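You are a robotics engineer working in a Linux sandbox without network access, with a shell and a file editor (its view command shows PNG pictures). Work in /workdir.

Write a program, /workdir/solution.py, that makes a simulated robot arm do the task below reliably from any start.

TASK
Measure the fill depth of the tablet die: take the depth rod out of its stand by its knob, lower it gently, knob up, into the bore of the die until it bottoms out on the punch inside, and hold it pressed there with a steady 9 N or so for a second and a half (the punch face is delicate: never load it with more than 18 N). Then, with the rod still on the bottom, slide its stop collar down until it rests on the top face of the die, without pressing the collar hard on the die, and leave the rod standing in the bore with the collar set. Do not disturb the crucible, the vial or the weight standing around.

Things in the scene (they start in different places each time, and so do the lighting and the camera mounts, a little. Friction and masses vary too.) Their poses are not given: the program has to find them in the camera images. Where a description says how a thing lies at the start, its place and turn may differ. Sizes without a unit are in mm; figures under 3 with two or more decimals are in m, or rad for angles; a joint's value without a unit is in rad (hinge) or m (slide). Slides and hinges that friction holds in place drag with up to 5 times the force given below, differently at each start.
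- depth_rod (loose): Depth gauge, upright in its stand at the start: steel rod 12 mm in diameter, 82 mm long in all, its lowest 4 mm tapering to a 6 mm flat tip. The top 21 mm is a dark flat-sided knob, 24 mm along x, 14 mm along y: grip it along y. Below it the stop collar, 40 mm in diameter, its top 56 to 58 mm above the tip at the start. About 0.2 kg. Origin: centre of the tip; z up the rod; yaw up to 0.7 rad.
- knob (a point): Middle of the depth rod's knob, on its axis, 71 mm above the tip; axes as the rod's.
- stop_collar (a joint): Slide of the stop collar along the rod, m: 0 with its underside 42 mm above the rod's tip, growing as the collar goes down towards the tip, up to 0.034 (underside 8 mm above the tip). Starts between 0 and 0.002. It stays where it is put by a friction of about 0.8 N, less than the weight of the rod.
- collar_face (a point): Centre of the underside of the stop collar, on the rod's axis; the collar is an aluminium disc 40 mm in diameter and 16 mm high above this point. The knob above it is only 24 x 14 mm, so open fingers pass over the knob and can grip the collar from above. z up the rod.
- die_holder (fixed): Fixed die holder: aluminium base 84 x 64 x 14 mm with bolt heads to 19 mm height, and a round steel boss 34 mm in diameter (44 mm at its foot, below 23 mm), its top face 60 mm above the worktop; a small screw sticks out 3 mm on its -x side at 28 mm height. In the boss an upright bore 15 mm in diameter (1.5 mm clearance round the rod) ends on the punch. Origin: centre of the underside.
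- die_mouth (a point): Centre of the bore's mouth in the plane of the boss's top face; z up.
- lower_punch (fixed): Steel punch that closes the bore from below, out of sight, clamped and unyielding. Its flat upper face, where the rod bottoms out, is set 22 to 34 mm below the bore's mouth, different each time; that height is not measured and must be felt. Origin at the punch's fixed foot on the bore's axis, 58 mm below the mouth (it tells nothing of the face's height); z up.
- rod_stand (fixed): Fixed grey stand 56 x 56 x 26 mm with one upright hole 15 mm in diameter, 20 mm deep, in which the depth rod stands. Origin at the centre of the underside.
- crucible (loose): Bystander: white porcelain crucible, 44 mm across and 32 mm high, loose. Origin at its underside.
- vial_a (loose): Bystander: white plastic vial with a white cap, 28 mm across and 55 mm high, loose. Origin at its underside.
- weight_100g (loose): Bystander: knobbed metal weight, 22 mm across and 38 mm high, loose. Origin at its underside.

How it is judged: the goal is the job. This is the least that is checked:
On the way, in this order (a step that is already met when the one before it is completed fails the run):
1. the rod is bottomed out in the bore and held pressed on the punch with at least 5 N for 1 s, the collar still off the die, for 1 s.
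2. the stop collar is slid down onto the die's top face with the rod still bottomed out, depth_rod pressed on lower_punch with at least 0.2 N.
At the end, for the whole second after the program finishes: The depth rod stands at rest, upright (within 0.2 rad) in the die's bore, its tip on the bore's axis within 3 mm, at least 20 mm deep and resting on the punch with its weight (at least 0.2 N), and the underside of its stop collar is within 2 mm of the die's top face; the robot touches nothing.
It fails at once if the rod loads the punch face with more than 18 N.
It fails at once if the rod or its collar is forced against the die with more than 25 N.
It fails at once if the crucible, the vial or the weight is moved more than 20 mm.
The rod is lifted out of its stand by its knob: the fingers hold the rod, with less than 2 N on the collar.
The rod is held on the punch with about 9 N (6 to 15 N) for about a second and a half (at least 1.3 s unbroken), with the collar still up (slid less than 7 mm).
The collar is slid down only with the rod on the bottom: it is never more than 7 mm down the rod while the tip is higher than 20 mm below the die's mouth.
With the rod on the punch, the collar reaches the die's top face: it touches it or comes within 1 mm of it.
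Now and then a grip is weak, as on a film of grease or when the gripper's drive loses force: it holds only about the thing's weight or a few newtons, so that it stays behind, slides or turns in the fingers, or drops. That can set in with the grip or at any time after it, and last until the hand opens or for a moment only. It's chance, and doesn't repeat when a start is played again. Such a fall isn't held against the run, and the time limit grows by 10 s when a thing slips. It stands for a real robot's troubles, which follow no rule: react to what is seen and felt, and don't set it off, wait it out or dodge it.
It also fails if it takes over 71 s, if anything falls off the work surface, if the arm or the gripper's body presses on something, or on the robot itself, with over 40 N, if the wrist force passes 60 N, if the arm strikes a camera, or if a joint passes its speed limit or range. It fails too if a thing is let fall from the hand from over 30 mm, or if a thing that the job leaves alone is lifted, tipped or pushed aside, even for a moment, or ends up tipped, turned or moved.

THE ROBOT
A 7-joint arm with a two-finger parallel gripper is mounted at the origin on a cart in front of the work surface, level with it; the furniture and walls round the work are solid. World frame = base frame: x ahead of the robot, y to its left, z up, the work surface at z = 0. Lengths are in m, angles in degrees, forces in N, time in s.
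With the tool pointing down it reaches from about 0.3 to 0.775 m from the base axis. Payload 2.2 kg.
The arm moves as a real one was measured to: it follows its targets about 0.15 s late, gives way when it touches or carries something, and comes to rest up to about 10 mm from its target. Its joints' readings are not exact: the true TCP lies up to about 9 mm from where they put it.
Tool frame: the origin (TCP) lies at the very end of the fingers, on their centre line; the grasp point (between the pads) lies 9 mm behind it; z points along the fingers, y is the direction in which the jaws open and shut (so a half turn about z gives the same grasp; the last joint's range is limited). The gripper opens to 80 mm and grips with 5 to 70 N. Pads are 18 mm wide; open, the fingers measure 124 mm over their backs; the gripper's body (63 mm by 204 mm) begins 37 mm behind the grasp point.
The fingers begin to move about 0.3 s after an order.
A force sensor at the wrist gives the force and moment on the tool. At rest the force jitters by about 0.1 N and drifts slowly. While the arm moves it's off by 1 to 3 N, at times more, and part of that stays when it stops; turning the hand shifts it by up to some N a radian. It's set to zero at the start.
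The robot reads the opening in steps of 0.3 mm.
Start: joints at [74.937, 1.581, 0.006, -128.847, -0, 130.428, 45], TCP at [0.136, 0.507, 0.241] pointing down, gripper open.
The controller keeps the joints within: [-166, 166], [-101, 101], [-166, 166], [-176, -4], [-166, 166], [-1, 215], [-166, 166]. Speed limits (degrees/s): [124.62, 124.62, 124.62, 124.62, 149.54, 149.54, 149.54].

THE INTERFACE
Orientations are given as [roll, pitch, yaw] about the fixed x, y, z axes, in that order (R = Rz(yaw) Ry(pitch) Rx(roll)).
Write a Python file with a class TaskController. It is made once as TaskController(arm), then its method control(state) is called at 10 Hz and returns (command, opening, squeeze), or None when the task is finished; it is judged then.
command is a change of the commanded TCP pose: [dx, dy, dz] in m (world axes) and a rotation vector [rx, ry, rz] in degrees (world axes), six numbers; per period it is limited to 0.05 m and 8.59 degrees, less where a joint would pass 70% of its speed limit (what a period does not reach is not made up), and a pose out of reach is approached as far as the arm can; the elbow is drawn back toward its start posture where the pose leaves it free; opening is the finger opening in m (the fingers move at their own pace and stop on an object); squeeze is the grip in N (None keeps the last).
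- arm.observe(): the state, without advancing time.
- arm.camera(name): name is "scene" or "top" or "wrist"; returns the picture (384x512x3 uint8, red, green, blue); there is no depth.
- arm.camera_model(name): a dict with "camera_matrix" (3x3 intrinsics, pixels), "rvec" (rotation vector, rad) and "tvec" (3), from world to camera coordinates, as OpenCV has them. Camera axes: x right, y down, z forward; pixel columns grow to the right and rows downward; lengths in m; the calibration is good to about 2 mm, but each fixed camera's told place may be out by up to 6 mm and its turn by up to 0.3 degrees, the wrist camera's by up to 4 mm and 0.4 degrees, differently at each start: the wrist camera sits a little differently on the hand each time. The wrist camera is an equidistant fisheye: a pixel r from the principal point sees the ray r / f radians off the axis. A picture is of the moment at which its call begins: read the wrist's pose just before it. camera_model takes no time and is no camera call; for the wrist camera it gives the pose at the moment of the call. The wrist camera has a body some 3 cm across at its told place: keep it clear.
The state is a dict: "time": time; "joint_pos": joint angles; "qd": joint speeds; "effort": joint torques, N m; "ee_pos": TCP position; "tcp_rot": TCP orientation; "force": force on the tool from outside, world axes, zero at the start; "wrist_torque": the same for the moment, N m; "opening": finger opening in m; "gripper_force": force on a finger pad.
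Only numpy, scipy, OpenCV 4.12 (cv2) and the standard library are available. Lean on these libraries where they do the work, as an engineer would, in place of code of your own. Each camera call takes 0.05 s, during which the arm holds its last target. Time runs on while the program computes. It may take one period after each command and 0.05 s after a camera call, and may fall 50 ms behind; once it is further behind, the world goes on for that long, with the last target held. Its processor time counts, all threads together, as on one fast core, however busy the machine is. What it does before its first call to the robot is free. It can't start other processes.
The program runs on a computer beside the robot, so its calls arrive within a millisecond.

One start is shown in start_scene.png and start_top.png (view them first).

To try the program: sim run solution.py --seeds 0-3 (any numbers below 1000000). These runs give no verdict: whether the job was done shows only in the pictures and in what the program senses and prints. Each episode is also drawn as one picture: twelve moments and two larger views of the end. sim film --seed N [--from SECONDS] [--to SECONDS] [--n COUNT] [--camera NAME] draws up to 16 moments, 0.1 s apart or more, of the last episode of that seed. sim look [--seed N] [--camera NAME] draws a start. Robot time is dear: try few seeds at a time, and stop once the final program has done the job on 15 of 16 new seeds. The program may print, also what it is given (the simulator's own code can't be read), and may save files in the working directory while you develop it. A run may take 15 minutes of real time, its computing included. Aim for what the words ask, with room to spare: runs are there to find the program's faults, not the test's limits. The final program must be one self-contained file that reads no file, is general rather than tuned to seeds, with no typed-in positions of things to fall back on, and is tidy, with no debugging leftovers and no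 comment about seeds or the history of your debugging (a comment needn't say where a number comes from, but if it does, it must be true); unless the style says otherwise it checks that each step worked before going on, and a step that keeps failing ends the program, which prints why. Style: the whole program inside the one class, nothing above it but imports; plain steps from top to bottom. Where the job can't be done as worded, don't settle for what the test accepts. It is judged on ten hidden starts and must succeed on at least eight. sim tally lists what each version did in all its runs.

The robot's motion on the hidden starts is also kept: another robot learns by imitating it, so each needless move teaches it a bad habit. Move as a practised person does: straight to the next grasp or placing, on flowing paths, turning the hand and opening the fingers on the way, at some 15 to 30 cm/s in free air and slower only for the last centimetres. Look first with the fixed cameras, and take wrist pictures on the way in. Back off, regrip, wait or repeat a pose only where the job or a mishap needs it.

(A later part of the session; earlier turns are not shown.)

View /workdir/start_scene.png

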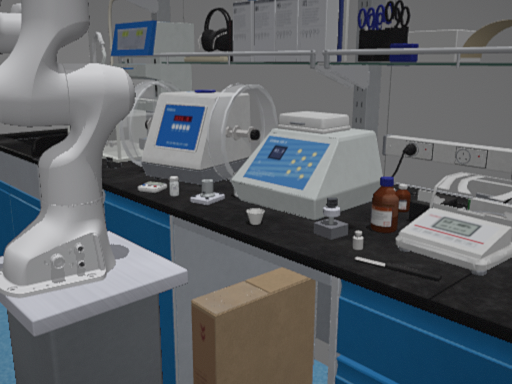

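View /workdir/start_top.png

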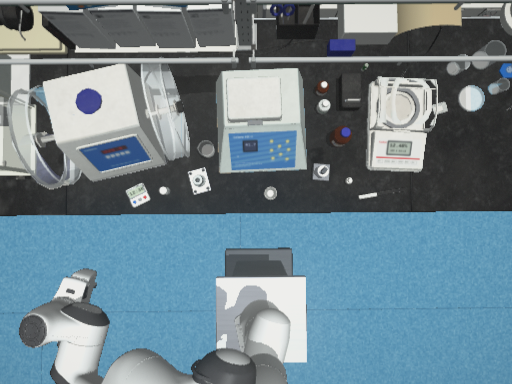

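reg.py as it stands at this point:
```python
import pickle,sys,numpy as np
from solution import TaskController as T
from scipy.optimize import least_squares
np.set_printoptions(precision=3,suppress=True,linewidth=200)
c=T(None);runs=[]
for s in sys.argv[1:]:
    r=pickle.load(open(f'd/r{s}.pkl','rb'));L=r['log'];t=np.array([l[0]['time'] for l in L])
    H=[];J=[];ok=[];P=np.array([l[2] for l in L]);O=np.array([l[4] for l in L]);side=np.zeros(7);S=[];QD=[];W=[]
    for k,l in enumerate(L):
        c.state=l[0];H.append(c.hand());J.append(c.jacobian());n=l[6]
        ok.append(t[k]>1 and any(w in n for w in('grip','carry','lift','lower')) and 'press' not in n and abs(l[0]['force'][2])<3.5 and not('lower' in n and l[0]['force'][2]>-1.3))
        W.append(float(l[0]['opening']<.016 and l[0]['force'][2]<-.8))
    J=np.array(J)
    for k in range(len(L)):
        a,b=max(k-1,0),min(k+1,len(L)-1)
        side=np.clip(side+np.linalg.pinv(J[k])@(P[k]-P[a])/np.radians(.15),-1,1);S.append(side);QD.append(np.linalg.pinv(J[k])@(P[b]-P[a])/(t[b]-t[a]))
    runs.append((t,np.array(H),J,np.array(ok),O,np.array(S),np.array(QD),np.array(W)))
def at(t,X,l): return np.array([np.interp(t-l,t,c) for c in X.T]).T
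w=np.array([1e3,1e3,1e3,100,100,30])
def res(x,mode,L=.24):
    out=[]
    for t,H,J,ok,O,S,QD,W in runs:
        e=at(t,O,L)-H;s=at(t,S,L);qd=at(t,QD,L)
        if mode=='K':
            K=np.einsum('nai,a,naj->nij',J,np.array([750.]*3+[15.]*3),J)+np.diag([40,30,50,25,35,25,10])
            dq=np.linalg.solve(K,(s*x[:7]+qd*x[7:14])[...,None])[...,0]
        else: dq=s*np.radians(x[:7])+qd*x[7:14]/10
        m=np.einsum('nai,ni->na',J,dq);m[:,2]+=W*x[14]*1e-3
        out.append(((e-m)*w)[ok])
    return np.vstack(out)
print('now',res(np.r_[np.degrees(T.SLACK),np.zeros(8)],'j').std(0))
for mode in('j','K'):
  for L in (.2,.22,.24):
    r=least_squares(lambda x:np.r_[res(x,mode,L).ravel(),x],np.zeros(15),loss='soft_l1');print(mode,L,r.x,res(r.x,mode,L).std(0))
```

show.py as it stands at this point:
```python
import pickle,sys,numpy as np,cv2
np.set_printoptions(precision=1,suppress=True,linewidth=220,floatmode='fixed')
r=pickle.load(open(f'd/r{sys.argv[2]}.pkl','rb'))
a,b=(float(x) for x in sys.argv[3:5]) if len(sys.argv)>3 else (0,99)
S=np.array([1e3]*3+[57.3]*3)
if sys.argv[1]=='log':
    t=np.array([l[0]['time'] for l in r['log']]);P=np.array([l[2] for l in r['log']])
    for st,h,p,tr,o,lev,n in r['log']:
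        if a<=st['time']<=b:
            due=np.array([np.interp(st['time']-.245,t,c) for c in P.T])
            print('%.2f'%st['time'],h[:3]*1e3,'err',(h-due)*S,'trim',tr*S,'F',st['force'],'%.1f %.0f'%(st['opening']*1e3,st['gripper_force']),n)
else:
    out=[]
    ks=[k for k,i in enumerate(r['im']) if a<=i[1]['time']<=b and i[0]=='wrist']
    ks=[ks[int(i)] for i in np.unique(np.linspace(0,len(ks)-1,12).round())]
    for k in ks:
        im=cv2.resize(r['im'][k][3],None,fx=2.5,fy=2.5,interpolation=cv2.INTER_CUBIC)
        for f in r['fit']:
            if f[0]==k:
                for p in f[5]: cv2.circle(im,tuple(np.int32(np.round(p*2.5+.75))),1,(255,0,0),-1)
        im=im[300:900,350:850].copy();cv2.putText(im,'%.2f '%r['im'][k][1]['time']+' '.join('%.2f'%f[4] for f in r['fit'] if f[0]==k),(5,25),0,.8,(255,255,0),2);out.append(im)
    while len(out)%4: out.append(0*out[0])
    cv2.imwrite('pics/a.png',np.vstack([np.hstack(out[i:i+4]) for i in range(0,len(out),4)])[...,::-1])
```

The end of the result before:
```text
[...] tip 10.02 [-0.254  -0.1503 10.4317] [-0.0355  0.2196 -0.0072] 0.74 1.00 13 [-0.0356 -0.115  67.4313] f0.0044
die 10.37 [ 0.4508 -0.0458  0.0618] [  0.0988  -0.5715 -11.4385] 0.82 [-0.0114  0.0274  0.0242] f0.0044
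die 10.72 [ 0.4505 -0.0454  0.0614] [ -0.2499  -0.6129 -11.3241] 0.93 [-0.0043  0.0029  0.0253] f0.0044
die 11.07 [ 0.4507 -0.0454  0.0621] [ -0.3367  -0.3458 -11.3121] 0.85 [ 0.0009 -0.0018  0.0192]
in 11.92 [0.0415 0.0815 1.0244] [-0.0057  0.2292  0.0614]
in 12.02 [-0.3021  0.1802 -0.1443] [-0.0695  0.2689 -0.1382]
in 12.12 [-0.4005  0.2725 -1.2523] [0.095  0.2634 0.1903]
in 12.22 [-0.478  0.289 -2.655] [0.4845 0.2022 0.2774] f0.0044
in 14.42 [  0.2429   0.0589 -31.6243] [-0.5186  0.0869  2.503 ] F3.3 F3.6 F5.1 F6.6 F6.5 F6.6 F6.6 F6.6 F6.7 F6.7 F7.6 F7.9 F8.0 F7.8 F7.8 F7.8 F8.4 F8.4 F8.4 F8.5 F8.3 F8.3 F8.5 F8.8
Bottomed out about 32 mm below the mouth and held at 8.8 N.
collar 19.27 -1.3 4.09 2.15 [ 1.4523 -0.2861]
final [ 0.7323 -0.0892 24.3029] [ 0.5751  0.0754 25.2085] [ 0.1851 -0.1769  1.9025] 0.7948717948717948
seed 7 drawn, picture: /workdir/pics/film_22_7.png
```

```bash
cd /workdir; cat > strip.py <<'E'
import pickle,sys,numpy as np,cv2
out=[]
for a in sys.argv[1:]:
    s,t=a.split(':');r=pickle.load(open(f'd/r{s}.pkl','rb'))
    k=min([k for k,i in enumerate(r['im']) if i[0]=='wrist'],key=lambda k:abs(r['im'][k][1]['time']-float(t)))
    im=cv2.resize(r['im'][k][3],None,fx=4,fy=4,interpolation=cv2.INTER_CUBIC)
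    for f in r['fit']:
        if f[0]==k:
            for p in f[5]: cv2.circle(im,tuple(np.int32(np.round(p*4+1.5))),1,(255,0,0),-1)
    im=im[740:1420,640:1140].copy();cv2.putText(im,'%s %.2f'%(s,r['im'][k][1]['time']),(5,25),0,.8,(255,255,0),2);out.append(im)
while len(out)%4: out.append(0*out[0])
cv2.imwrite('pics/a.png',np.vstack([np.hstack(out[i:i+4]) for i in range(0,len(out),4)])[...,::-1])
E
python3 strip.py 4:7.61 5:7.06 6:8.28 7:10.02 5:11 5:13.5 5:14.56 7:5.8; grep press d/out4.txt; python3 show.py log 5 12 17;python3 show.py log 7 4.4 9.5
```

View /workdir/pics/a.png

```text
    press 12.56 [  0.8223   0.126  -29.3061] [-0.7035  0.2075  3.2982]
    press 12.66 [  0.9559   0.1288 -29.3165] [-0.7887  0.3496  3.8612]
    press 12.76 [  1.0201   0.1372 -29.3532] [-1.2567  0.2918  5.6109]
    press 12.86 [  1.0549   0.1451 -29.3973] [-1.6193  0.208   6.9091]
    press 12.96 [  1.2083   0.1577 -29.376 ] [-1.5136  0.1736  6.3328]
    press 13.06 [  1.1934   0.1591 -29.3832] [-1.5721  0.1237  6.4395]
    press 13.16 [  1.1993   0.1449 -29.3866] [-1.3825  0.2286  6.4712]
    press 13.26 [  1.2011   0.1588 -29.3866] [-1.4902  0.3336  6.513 ]
    press 13.36 [  1.2019   0.1401 -29.3893] [-1.5558  0.2546  6.6575]
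    press 13.46 [  1.2252   0.1665 -29.4003] [-1.6686  0.3245  7.3789]
    press 13.56 [  1.246    0.1435 -29.4182] [-1.8     0.2973  7.9635]
    press 13.66 [  1.2565   0.1518 -29.4187] [-1.9127  0.2267  8.1982]
    press 13.76 [  1.2494   0.1579 -29.4252] [-1.8879  0.2914  8.1387]
    press 13.86 [  1.2559   0.1508 -29.4225] [-1.8267  0.2158  8.0895]
    press 13.96 [  1.2549   0.1484 -29.4271] [-1.8911  0.3911  8.1947]
    press 14.06 [  1.2588   0.1546 -29.4235] [-1.9862  0.3677  8.1501]
    press 14.16 [  1.26     0.1474 -29.4256] [-1.7909  0.3615  8.282 ]
    press 14.26 [  1.2624   0.1539 -29.4214] [-1.8968  0.4506  8.307 ]
    press 14.36 [  1.2666   0.1442 -29.4229] [-1.9598  0.3426  8.2896]
    press 14.46 [  1.2555   0.1487 -29.4308] [-1.9441  0.3591  8.3453]
    press 14.56 [  1.272    0.1449 -29.4239] [-1.8936  0.4283  8.4486]
    press 14.66 [  1.2691   0.1463 -29.4335] [-1.9729  0.3918  8.6375]
    press 14.76 [  1.2794   0.1486 -29.4345] [-1.9777  0.3593  8.7657]
    press 14.86 [  1.3355   0.144  -29.4287] [-1.8836  0.4805  8.443 ]
12.06 [ 518.8 -221.2  101.2] err [ 1.2 -0.1 -0.4 -0.1 -0.4 -0.0] trim [ 2.8 -2.7  3.3 -0.9 -0.4 -0.4] F [0.1 0.4 4.2] 13.6 50 press_on_punch
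12.16 [ 519.0 -221.2  101.1] err [ 1.4 -0.1 -0.4 -0.1 -0.4 -0.0] trim [ 2.8 -2.7  3.3 -0.9 -0.4 -0.4] F [0.2 0.1 4.6] 13.6 50 press_on_punch
12.26 [ 519.2 -221.2  101.0] err [ 1.5 -0.1 -0.5 -0.1 -0.4 -0.0] trim [ 2.8 -2.7  3.3 -0.9 -0.4 -0.4] F [0.3 0.3 4.7] 13.6 50 press_on_punch
12.36 [ 519.2 -221.2  101.0] err [ 1.6 -0.1 -0.5 -0.1 -0.5 -0.0] trim [ 2.8 -2.7  3.3 -0.9 -0.4 -0.4] F [0.1 0.2 4.6] 13.6 50 press_on_punch
12.46 [ 519.2 -221.2  101.0] err [ 1.6 -0.1 -0.5 -0.1 -0.5 -0.0] trim [ 2.8 -2.7  3.3 -0.9 -0.4 -0.4] F [0.2 0.3 4.8] 13.6 50 press_on_punch
12.56 [ 519.3 -221.2  101.0] err [ 1.7 -0.1 -0.6 -0.1 -0.5 -0.0] trim [ 2.8 -2.7  3.3 -0.9 -0.4 -0.4] F [0.2 0.3 4.8] 13.6 50 press_on_punch
12.66 [ 519.4 -221.2  100.9] err [ 1.7 -0.1 -0.6 -0.1 -0.5 -0.0] trim [ 2.8 -2.7  3.3 -0.9 -0.4 -0.4] F [0.2 0.1 5.3] 13.6 50 press_on_punch
12.76 [ 519.5 -221.2  100.7] err [ 1.9 -0.1 -0.8 -0.1 -0.5 -0.0] trim [ 2.8 -2.7  3.3 -0.9 -0.4 -0.4] F [0.4 0.3 5.4] 13.6 50 press_on_punch
12.86 [ 519.6 -221.2  100.6] err [ 2.0 -0.1 -0.9 -0.1 -0.5 -0.0] trim [ 2.8 -2.7  3.3 -0.9 -0.4 -0.4] F [0.2 0.2 5.4] 13.6 50 press_on_punch
12.96 [ 519.6 -221.2  100.6] err [ 2.0 -0.1 -1.0 -0.1 -0.5 -0.0] trim [ 2.8 -2.7  3.3 -0.9 -0.4 -0.4] F [0.3 0.2 5.4] 13.6 50 press_on_punch
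13.06 [ 519.6 -221.2  100.5] err [ 2.0 -0.1 -1.0 -0.1 -0.5 -0.0] trim [ 2.8 -2.7  3.3 -0.9 -0.4 -0.4] F [0.4 0.3 5.5] 13.6 50 press_on_punch
13.16 [ 519.6 -221.2  100.4] err [ 2.0 -0.1 -1.1 -0.1 -0.6 -0.0] trim [ 2.8 -2.7  3.3 -0.9 -0.4 -0.4] F [0.3 0.3 5.5] 13.6 50 press_on_punch
13.26 [ 519.7 -221.2  100.3] err [ 2.1 -0.1 -1.3 -0.2 -0.6 -0.0] trim [ 2.8 -2.7  3.3 -0.9 -0.4 -0.4] F [0.3 0.3 5.4] 13.6 50 press_on_punch
13.36 [ 519.7 -221.2  100.0] err [ 2.1 -0.0 -1.5 -0.2 -0.6 -0.0] trim [ 2.8 -2.7  3.3 -0.9 -0.4 -0.4] F [0.5 0.2 5.4] 13.6 50 press_on_punch
13.46 [ 519.7 -221.1   99.5] err [ 2.1 -0.0 -2.0 -0.2 -0.6 -0.0] trim [ 2.8 -2.7  3.3 -0.9 -0.4 -0.4] F [0.5 0.1 5.4] 13.6 50 press_on_punch
13.61 [ 519.7 -221.1   99.1] err [ 2.0 -0.0 -2.4 -0.2 -0.6 -0.0] trim [ 2.8 -2.7  3.3 -0.9 -0.4 -0.4] F [0.5 0.3 5.4] 13.6 50 press_on_punch
13.76 [ 519.7 -221.1   98.8] err [ 2.0 -0.0 -2.7 -0.2 -0.6 -0.0] trim [ 2.8 -2.7  3.3 -0.9 -0.4 -0.4] F [0.5 0.1 5.3] 13.6 50 press_on_punch
13.91 [ 519.7 -221.1   98.6] err [ 2.0 -0.0 -3.0 -0.2 -0.6 -0.0] trim [ 2.8 -2.7  3.3 -0.9 -0.4 -0.4] F [0.5 0.1 5.4] 13.6 50 let_go
14.06 [ 519.7 -221.1   98.4] err [ 1.3 -0.0 -2.1 -0.1 -0.4 -0.0] trim [ 2.8 -2.7  3.3 -0.9 -0.4 -0.4] F [0.3 0.1 4.9] 13.6 50 let_go
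14.16 [ 520.1 -221.1   98.5] err [ 0.4  0.1 -0.2 -0.0 -0.1 -0.0] trim [ 2.8 -2.7  3.3 -0.9 -0.4 -0.4] F [-0.1  0.0  1.6] 13.6 50 let_go
14.26 [ 520.2 -221.1   98.5] err [ 0.5  0.0 -0.1 -0.0 -0.1 -0.0] trim [ 2.8 -2.7  3.3 -0.9 -0.4 -0.4] F [ 0.1 -0.0  0.5] 13.6 50 let_go
14.36 [ 520.4 -221.3   98.6] err [ 0.7 -0.1 -0.1 -0.1 -0.2 -0.0] trim [ 2.4 -2.6  3.3 -0.9 -0.3 -0.4] F [ 0.5 -0.4 -0.0] 20.0 0 return_to_knob/wait
14.46 [ 520.4 -221.4   98.7] err [ 0.8 -0.3 -0.0 -0.1 -0.2 -0.0] trim [ 2.2 -2.5  3.3 -0.8 -0.3 -0.4] F [ 0.4 -0.4 -0.1] 23.6 0 return_to_knob/wait
14.56 [ 520.4 -221.5   98.6] err [ 0.7 -0.3 -0.0 -0.1 -0.2 -0.0] trim [ 1.9 -2.4  3.3 -0.8 -0.2 -0.4] F [ 0.4 -0.3  0.0] 23.9 0 grip_knob
14.71 [ 520.4 -221.5   98.6] err [ 0.8 -0.3 -0.1 -0.1 -0.2 -0.0] trim [ 1.7 -2.3  3.3 -0.8 -0.1 -0.4] F [ 0.4 -0.3  0.0] 26.1 0 grip_knob
14.81 [ 520.5 -221.3   98.6] err [ 1.1 -0.2 -0.5 -0.1 -0.3  0.0] trim [ 1.4 -2.3  3.4 -0.7 -0.0 -0.3] F [ 0.1 -0.7  0.0] 33.9 0 grip_knob
14.91 [ 520.3 -220.8   98.5] err [ 1.3  0.1 -1.2 -0.1 -0.3 -0.1] trim [ 1.1 -2.4  3.7 -0.7  0.0 -0.1] F [ 0.4 -0.4 -0.1] 35.8 0 grip_knob
15.01 [ 520.1 -220.5   98.6] err [ 1.5  0.2 -1.9 -0.1 -0.4 -0.1] trim [ 0.6 -2.4  4.3 -0.7  0.2 -0.2] F [ 0.5 -0.1  0.1] 36.1 0 grip_knob
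15.11 [ 520.0 -220.4   99.7] err [ 1.8  0.1 -1.5 -0.1 -0.4  0.1] trim [ 0.1 -2.4  4.5 -0.7  0.3 -0.2] F [ 0.2 -0.2 -0.4] 36.1 0 grip_knob
15.21 [ 519.7 -220.2  101.2] err [ 1.7  0.2 -0.4 -0.0 -0.4 -0.0] trim [-0.3 -2.5  4.4 -0.7  0.4 -0.2] F [-0.1 -0.3 -0.1] 36.1 0 grip_knob
15.31 [ 519.2 -219.9  102.2] err [ 1.2  0.4  0.5  0.0 -0.3 -0.4] trim [-0.6 -2.7  4.1 -0.7  0.5  0.0] F [ 0.4 -0.3 -0.2] 36.1 0 grip_knob
15.41 [ 518.7 -219.7  102.3] err [ 0.8  0.7  0.6  0.1 -0.2 -0.5] trim [-0.7 -2.9  4.0 -0.7  0.5  0.2] F [ 0.5 -0.4 -0.2] 36.1 0 grip_knob
15.51 [ 518.4 -219.6  102.2] err [ 0.5  0.8  0.5  0.1 -0.1 -0.5] trim [-0.8 -3.2  3.9 -0.8  0.5  0.3] F [ 0.4 -0.4 -0.4] 36.1 0 grip_knob
15.61 [ 518.3 -219.6  102.1] err [ 0.3  0.8  0.4  0.1 -0.0 -0.5] trim [-0.9 -3.4  3.8 -0.8  0.5  0.4] F [ 0.4 -0.3 -0.2] 29.7 0 grip_knob
15.71 [ 518.2 -219.6  102.1] err [ 0.3  0.7  0.4  0.1  0.0 -0.4] trim [-0.9 -3.4  3.8 -0.8  0.5  0.4] F [ 0.5 -0.4 -0.3] 20.3 0 grip_knob
15.81 [ 518.2 -219.7  102.1] err [ 0.2  0.6  0.4  0.0  0.0 -0.3] trim [-0.9 -3.4  3.8 -0.8  0.5  0.4] F [ 0.7  0.1 -0.0] 13.6 50 grip_knob
15.91 [ 518.1 -219.8  102.1] err [ 0.2  0.6  0.4 -0.0  0.0 -0.3] trim [-1.0 -3.7  3.8 -0.8  0.5  0.6] F [0.6 0.1 0.0] 13.6 50 lower_onto_punch/feel_down
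16.06 [ 518.1 -219.8  102.1] err [ 0.2  0.6  0.5 -0.0  0.0 -0.2] trim [-1.0 -3.8  3.8 -0.8  0.5  0.6] F [0.6 0.1 0.2] 13.6 50 lower_onto_punch/feel_down
16.16 [ 518.1 -219.8  102.1] err [ 0.2  0.6  1.5 -0.0  0.1 -0.2] trim [-1.0 -4.0  3.8 -0.8  0.4  0.7] F [0.6 0.0 0.1] 13.6 50 lower_onto_punch/feel_down
16.26 [ 518.1 -219.8  102.1] err [ 0.2  0.5  2.3 -0.1  0.1 -0.2] trim [-1.0 -4.1  3.8 -0.7  0.4  0.7] F [0.7 0.0 0.1] 13.6 50 lower_onto_punch/feel_down
16.36 [ 518.0 -220.0  102.1] err [ 0.1  0.4  3.2 -0.1  0.1 -0.1] trim [-1.0 -4.1  3.8 -0.7  0.4  0.8] F [0.7 0.1 0.8] 13.6 50 lower_onto_punch/feel_down
16.46 [ 517.9 -220.3  102.0] err [-0.1  0.1  4.2 -0.1  0.1 -0.2] trim [-1.0 -4.1  3.8 -0.7  0.4  0.8] F [0.9 0.3 1.7] 13.6 50 lower_onto_punch/feel_down
16.61 [ 517.9 -220.3  102.0] err [-0.1  0.0  5.9 -0.1  0.1 -0.2] trim [-1.0 -4.1  3.8 -0.7  0.4  0.8] F [0.9 0.2 2.6] 13.6 50 press_on_punch
16.71 [ 517.9 -220.3  102.0] err [-0.1  0.0  6.7 -0.1  0.1 -0.2] trim [-1.0 -4.1  3.8 -0.7  0.4  0.8] F [1.0 0.5 3.4] 13.6 50 press_on_punch
16.81 [ 517.9 -220.3  101.9] err [-0.1  0.1  2.0 -0.1  0.1 -0.2] trim [-1.0 -4.1  3.8 -0.7  0.4  0.8] F [0.8 0.3 3.7] 13.6 50 press_on_punch
16.91 [ 517.8 -220.3  101.9] err [-0.1  0.1 -0.1 -0.1  0.1 -0.2] trim [-1.0 -4.1  3.8 -0.7  0.4  0.8] F [0.7 0.5 4.9] 13.6 50 press_on_punch
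4.42 [435.6  66.3  74.8] err [ 2.2  0.5  0.4  0.2 -0.1 -0.0] trim [ 0.6  0.5 -0.9  0.4 -0.0  0.4] F [ 0.0 -0.4  0.1] 36.1 0 grip_knob
4.52 [435.5  66.4  74.7] err [ 2.1  0.7  0.3  0.2 -0.0 -0.0] trim [ 0.0  0.3 -0.9  0.3 -0.0  0.4] F [-0.1 -0.3  0.1] 36.1 0 grip_knob
4.62 [435.5  66.5  74.5] err [ 2.0  0.7  0.1  0.3 -0.0 -0.1] trim [-0.5  0.0 -0.9  0.2 -0.0  0.5] F [-0.0 -0.1  0.0] 36.1 0 grip_knob
4.72 [435.4  66.5  74.4] err [ 1.9  0.8  0.0  0.4  0.0 -0.1] trim [-1.0 -0.2 -0.9  0.1 -0.0  0.5] F [ 0.0 -0.1  0.1] 36.1 0 grip_knob
4.82 [435.3  66.6  74.3] err [ 1.8  0.9 -0.1  0.4  0.0 -0.1] trim [-1.5 -0.5 -0.9 -0.1 -0.1  0.5] F [-0.1 -0.1  0.3] 36.1 0 grip_knob
4.92 [435.2  66.7  74.2] err [ 1.7  0.9 -0.2  0.5  0.1 -0.1] trim [-2.0 -0.8 -0.8 -0.2 -0.1  0.6] F [-0.0 -0.3  0.2] 36.1 0 grip_knob
5.02 [434.9  66.4  74.0] err [ 1.4  0.7 -0.4  0.4  0.1  0.1] trim [-2.3 -0.9 -0.7 -0.3 -0.1  0.5] F [ 0.0 -0.1  0.4] 29.7 0 grip_knob
5.12 [434.5  65.9  73.7] err [ 1.0  0.2 -0.7  0.3  0.1  0.3] trim [-2.3 -0.9 -0.7 -0.3 -0.1  0.5] F [-0.0  0.0  0.3] 20.3 0 grip_knob
5.22 [434.3  65.5  73.5] err [ 0.8 -0.2 -0.9  0.2  0.2  0.6] trim [-2.3 -0.9 -0.7 -0.3 -0.1  0.5] F [-0.3  0.1  0.9] 13.6 50 grip_knob
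5.32 [434.4  65.7  73.5] err [ 0.9 -0.1 -0.9  0.1  0.1  0.8] trim [-3.2 -0.8  2.3 -0.4 -0.2 -0.2] F [-0.7 -0.3  2.2] 13.6 50 lift_from_stand
5.47 [434.4  65.7  73.4] err [ 0.8 -0.1 -1.0  0.1  0.1  0.8] trim [-3.2 -0.8  2.3 -0.4 -0.2 -0.3] F [-1.0 -0.1  4.5] 13.6 50 lift_from_stand
5.57 [434.4  65.9  73.6] err [ 0.1  0.2 -1.6 -0.1 -0.0  0.1] trim [-3.2 -0.9  2.3 -0.4 -0.2 -0.3] F [-0.3 -0.3 -0.8] 13.6 50 lift_from_stand
5.67 [434.2  66.4  73.7] err [-0.2  0.7 -4.4 -0.3 -0.0  0.1] trim [-3.1 -1.0  2.3 -0.3 -0.2 -0.3] F [ 0.2 -0.5 -2.3] 13.9 21 lift_from_stand
5.77 [433.5  67.2  75.7] err [-0.9  1.5 -7.3 -0.4  0.1  0.1] trim [-2.7 -1.4  2.3 -0.1 -0.3 -0.4] F [-0.4 -0.2 -1.8] 13.9 15 lift_from_stand
5.87 [434.2  67.4  85.7] err [-0.2  1.7 -4.8 -0.3  0.2  0.0] trim [-2.8 -2.2  2.3 -0.0 -0.3 -0.4] F [-0.1 -0.3 -2.6] 13.6 50 lift_from_stand
6.02 [433.8  66.7  96.2] err [-0.6  1.0 -6.3  0.0  0.1 -0.1] trim [-2.6 -2.4  2.3 -0.1 -0.3 -0.3] F [ 0.6 -0.3 -0.3] 13.6 50 lift_from_stand
6.17 [431.3  65.5  90.1] err [-2.6 -1.9  8.9  0.2 -0.0 -0.2] trim [-1.4 -1.5  2.3 -0.2 -0.3 -0.3] F [ 5.8 -0.6 -0.7] 13.6 50 lift_from_stand
6.32 [431.7  65.6  84.0] err [-2.3 -1.4  3.6  0.1 -0.3 -0.1] trim [-0.8 -1.2  2.3 -0.2 -0.2 -0.2] F [ 4.7 -0.0 -1.2] 13.6 50 lift_from_stand
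6.47 [432.2  65.7  80.9] err [-2.1 -0.9  1.3  0.0 -0.3 -0.1] trim [-0.2 -0.8  2.3 -0.3 -0.1 -0.2] F [ 2.8 -0.2 -1.7] 13.6 50 lift_from_stand
6.62 [432.4  65.5  80.1] err [-1.9 -0.7  1.4  0.1 -0.2 -0.1] trim [ 0.6 -0.6  2.3 -0.3 -0.0 -0.2] F [ 1.6 -0.1 -1.5] 13.6 50 let_go
6.77 [432.5  65.4  79.9] err [-1.1 -0.4  0.9  0.1 -0.1 -0.1] trim [ 1.1 -0.4  2.3 -0.3  0.0 -0.1] F [ 1.2  0.1 -1.9] 13.6 50 let_go
6.87 [432.5  65.4  79.9] err [ 0.1 -0.2 -0.4  0.1  0.0 -0.1] trim [ 1.0 -0.4  2.3 -0.3 -0.0 -0.1] F [ 1.2  0.2 -1.8] 13.6 50 let_go
6.97 [432.5  65.4  79.9] err [ 0.2 -0.2 -0.4  0.1  0.0 -0.1] trim [ 0.8 -0.4  2.3 -0.4 -0.0 -0.1] F [ 1.2 -0.1 -2.0] 13.6 50 let_go
7.07 [432.6  65.5  79.9] err [ 0.2 -0.1 -0.4  0.1  0.0 -0.1] trim [ 0.9 -0.4  2.5 -0.4 -0.0 -0.1] F [ 0.1 -0.2  0.3] 19.7 0 return_to_knob/wait
7.17 [432.6  65.6  79.8] err [ 0.2 -0.0 -0.4  0.1  0.1  0.0] trim [ 0.8 -0.4  2.6 -0.4 -0.1 -0.1] F [ 0.1 -0.2  0.2] 23.6 0 return_to_knob/wait
7.27 [432.5  65.5  79.8] err [ 0.2 -0.0 -0.5  0.1  0.1  0.2] trim [ 0.8 -0.3  2.7 -0.4 -0.1 -0.2] F [ 0.1 -0.1  0.4] 23.9 0 grip_knob
7.42 [432.5  65.5  79.8] err [ 0.2 -0.1 -0.5  0.0  0.1  0.2] trim [ 0.7 -0.3  2.9 -0.5 -0.1 -0.3] F [-0.0 -0.1  0.2] 26.1 0 grip_knob
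7.52 [432.5  65.5  79.8] err [ 0.1 -0.1  0.2  0.0  0.1  0.2] trim [ 0.7 -0.3  2.8 -0.5 -0.1 -0.3] F [0.1 0.0 0.4] 33.9 0 grip_knob
7.62 [432.5  65.5  79.7] err [ 0.1 -0.1  1.2  0.0  0.1  0.1] trim [ 0.7 -0.2  2.6 -0.5 -0.1 -0.3] F [ 0.1 -0.0  0.2] 35.8 0 grip_knob
7.72 [432.5  65.5  79.7] err [ 0.1 -0.1  2.6  0.0  0.1  0.1] trim [ 0.6 -0.2  1.7 -0.5 -0.2 -0.3] F [ 0.2 -0.0  0.3] 36.1 0 grip_knob
7.82 [432.3  65.6  79.3] err [-0.1 -0.0  3.8 -0.0  0.2  0.1] trim [ 0.7 -0.2  0.6 -0.5 -0.2 -0.4] F [0.3 0.2 0.2] 36.1 0 grip_knob
7.92 [432.2  65.7  78.3] err [-0.2  0.1  3.6 -0.0  0.2  0.1] trim [ 0.8 -0.3 -0.2 -0.5 -0.3 -0.4] F [-0.0 -0.1  0.2] 36.1 0 grip_knob
8.02 [432.2  65.7  77.0] err [-0.2  0.1  2.3 -0.0  0.2  0.0] trim [ 0.8 -0.3 -0.5 -0.5 -0.3 -0.4] F [-0.0 -0.2  0.3] 36.1 0 grip_knob
8.12 [432.2  65.7  75.7] err [-0.2  0.1  1.0 -0.0  0.1 -0.0] trim [ 0.9 -0.3 -0.5 -0.5 -0.4 -0.4] F [-0.2 -0.1 -0.2] 36.1 0 grip_knob
8.22 [432.3  65.6  74.8] err [-0.1  0.0  0.2 -0.0  0.1 -0.0] trim [ 0.9 -0.3 -0.5 -0.5 -0.4 -0.3] F [-0.0 -0.3 -0.2] 36.1 0 grip_knob
8.32 [432.4  65.6  74.6] err [ 0.0  0.0 -0.1  0.0  0.0 -0.1] trim [ 0.9 -0.3 -0.5 -0.5 -0.4 -0.3] F [-0.2 -0.4 -0.3] 29.7 0 grip_knob
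8.42 [432.5  65.6  74.6] err [ 0.1  0.0 -0.0  0.0 -0.0 -0.0] trim [ 0.9 -0.3 -0.5 -0.5 -0.4 -0.3] F [ 0.0 -0.3 -0.1] 20.3 0 grip_knob
8.52 [432.6  65.6  74.6] err [ 0.2  0.0 -0.0  0.0 -0.0 -0.0] trim [ 0.9 -0.3 -0.5 -0.5 -0.4 -0.3] F [-0.3 -0.4  0.1] 13.6 50 grip_knob
8.62 [432.6  65.7  74.6] err [ 0.2  0.1 -0.1  0.0 -0.0 -0.0] trim [ 0.7 -0.4  1.6 -0.5 -0.4 -0.3] F [-0.2 -0.5  0.5] 13.6 50 lift_from_stand
8.77 [432.6  65.7  74.6] err [ 0.2  0.1 -0.1  0.0 -0.0 -0.0] trim [ 0.7 -0.4  1.6 -0.5 -0.4 -0.3] F [-0.3 -0.7  0.8] 13.6 50 lift_from_stand
8.87 [432.6  65.8  74.6] err [ 0.0  0.1 -1.7 -0.0 -0.0  0.0] trim [ 0.7 -0.4  1.6 -0.5 -0.4 -0.3] F [-0.0 -0.9  0.6] 13.6 50 lift_from_stand
8.97 [432.6  66.0  74.7] err [ 0.0  0.3 -4.5 -0.2 -0.0  0.1] trim [ 0.6 -0.5  1.6 -0.4 -0.3 -0.4] F [ 0.2 -0.3 -2.6] 13.6 50 lift_from_stand
9.07 [432.6  66.5  76.2] err [ 0.0  0.8 -7.9 -0.3 -0.0  0.1] trim [ 0.6 -0.7  1.6 -0.3 -0.3 -0.4] F [ 0.1 -0.1 -3.3] 13.6 50 lift_from_stand
9.17 [433.4  67.5  85.6] err [ 0.8  1.9 -6.0 -0.2 -0.0  0.0] trim [ 0.2 -1.4  1.6 -0.2 -0.3 -0.4] F [ 0.8 -0.3 -3.6] 13.6 50 lift_from_stand
9.32 [434.4  67.5  99.4] err [ 1.8  1.8 -5.7 -0.0 -0.0 -0.1] trim [-0.6 -2.1  4.0 -0.2 -0.3 -0.3] F [ 0.2 -0.5 -2.2] 13.6 50 carry_to_die
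9.47 [434.5  67.3 107.3] err [  1.7   2.6 -10.9   0.1   0.0   0.2] trim [-1.1 -2.7  4.4 -0.3 -0.3 -0.3] F [-0.2 -0.2 -2.5] 13.6 50 carry_to_die
```

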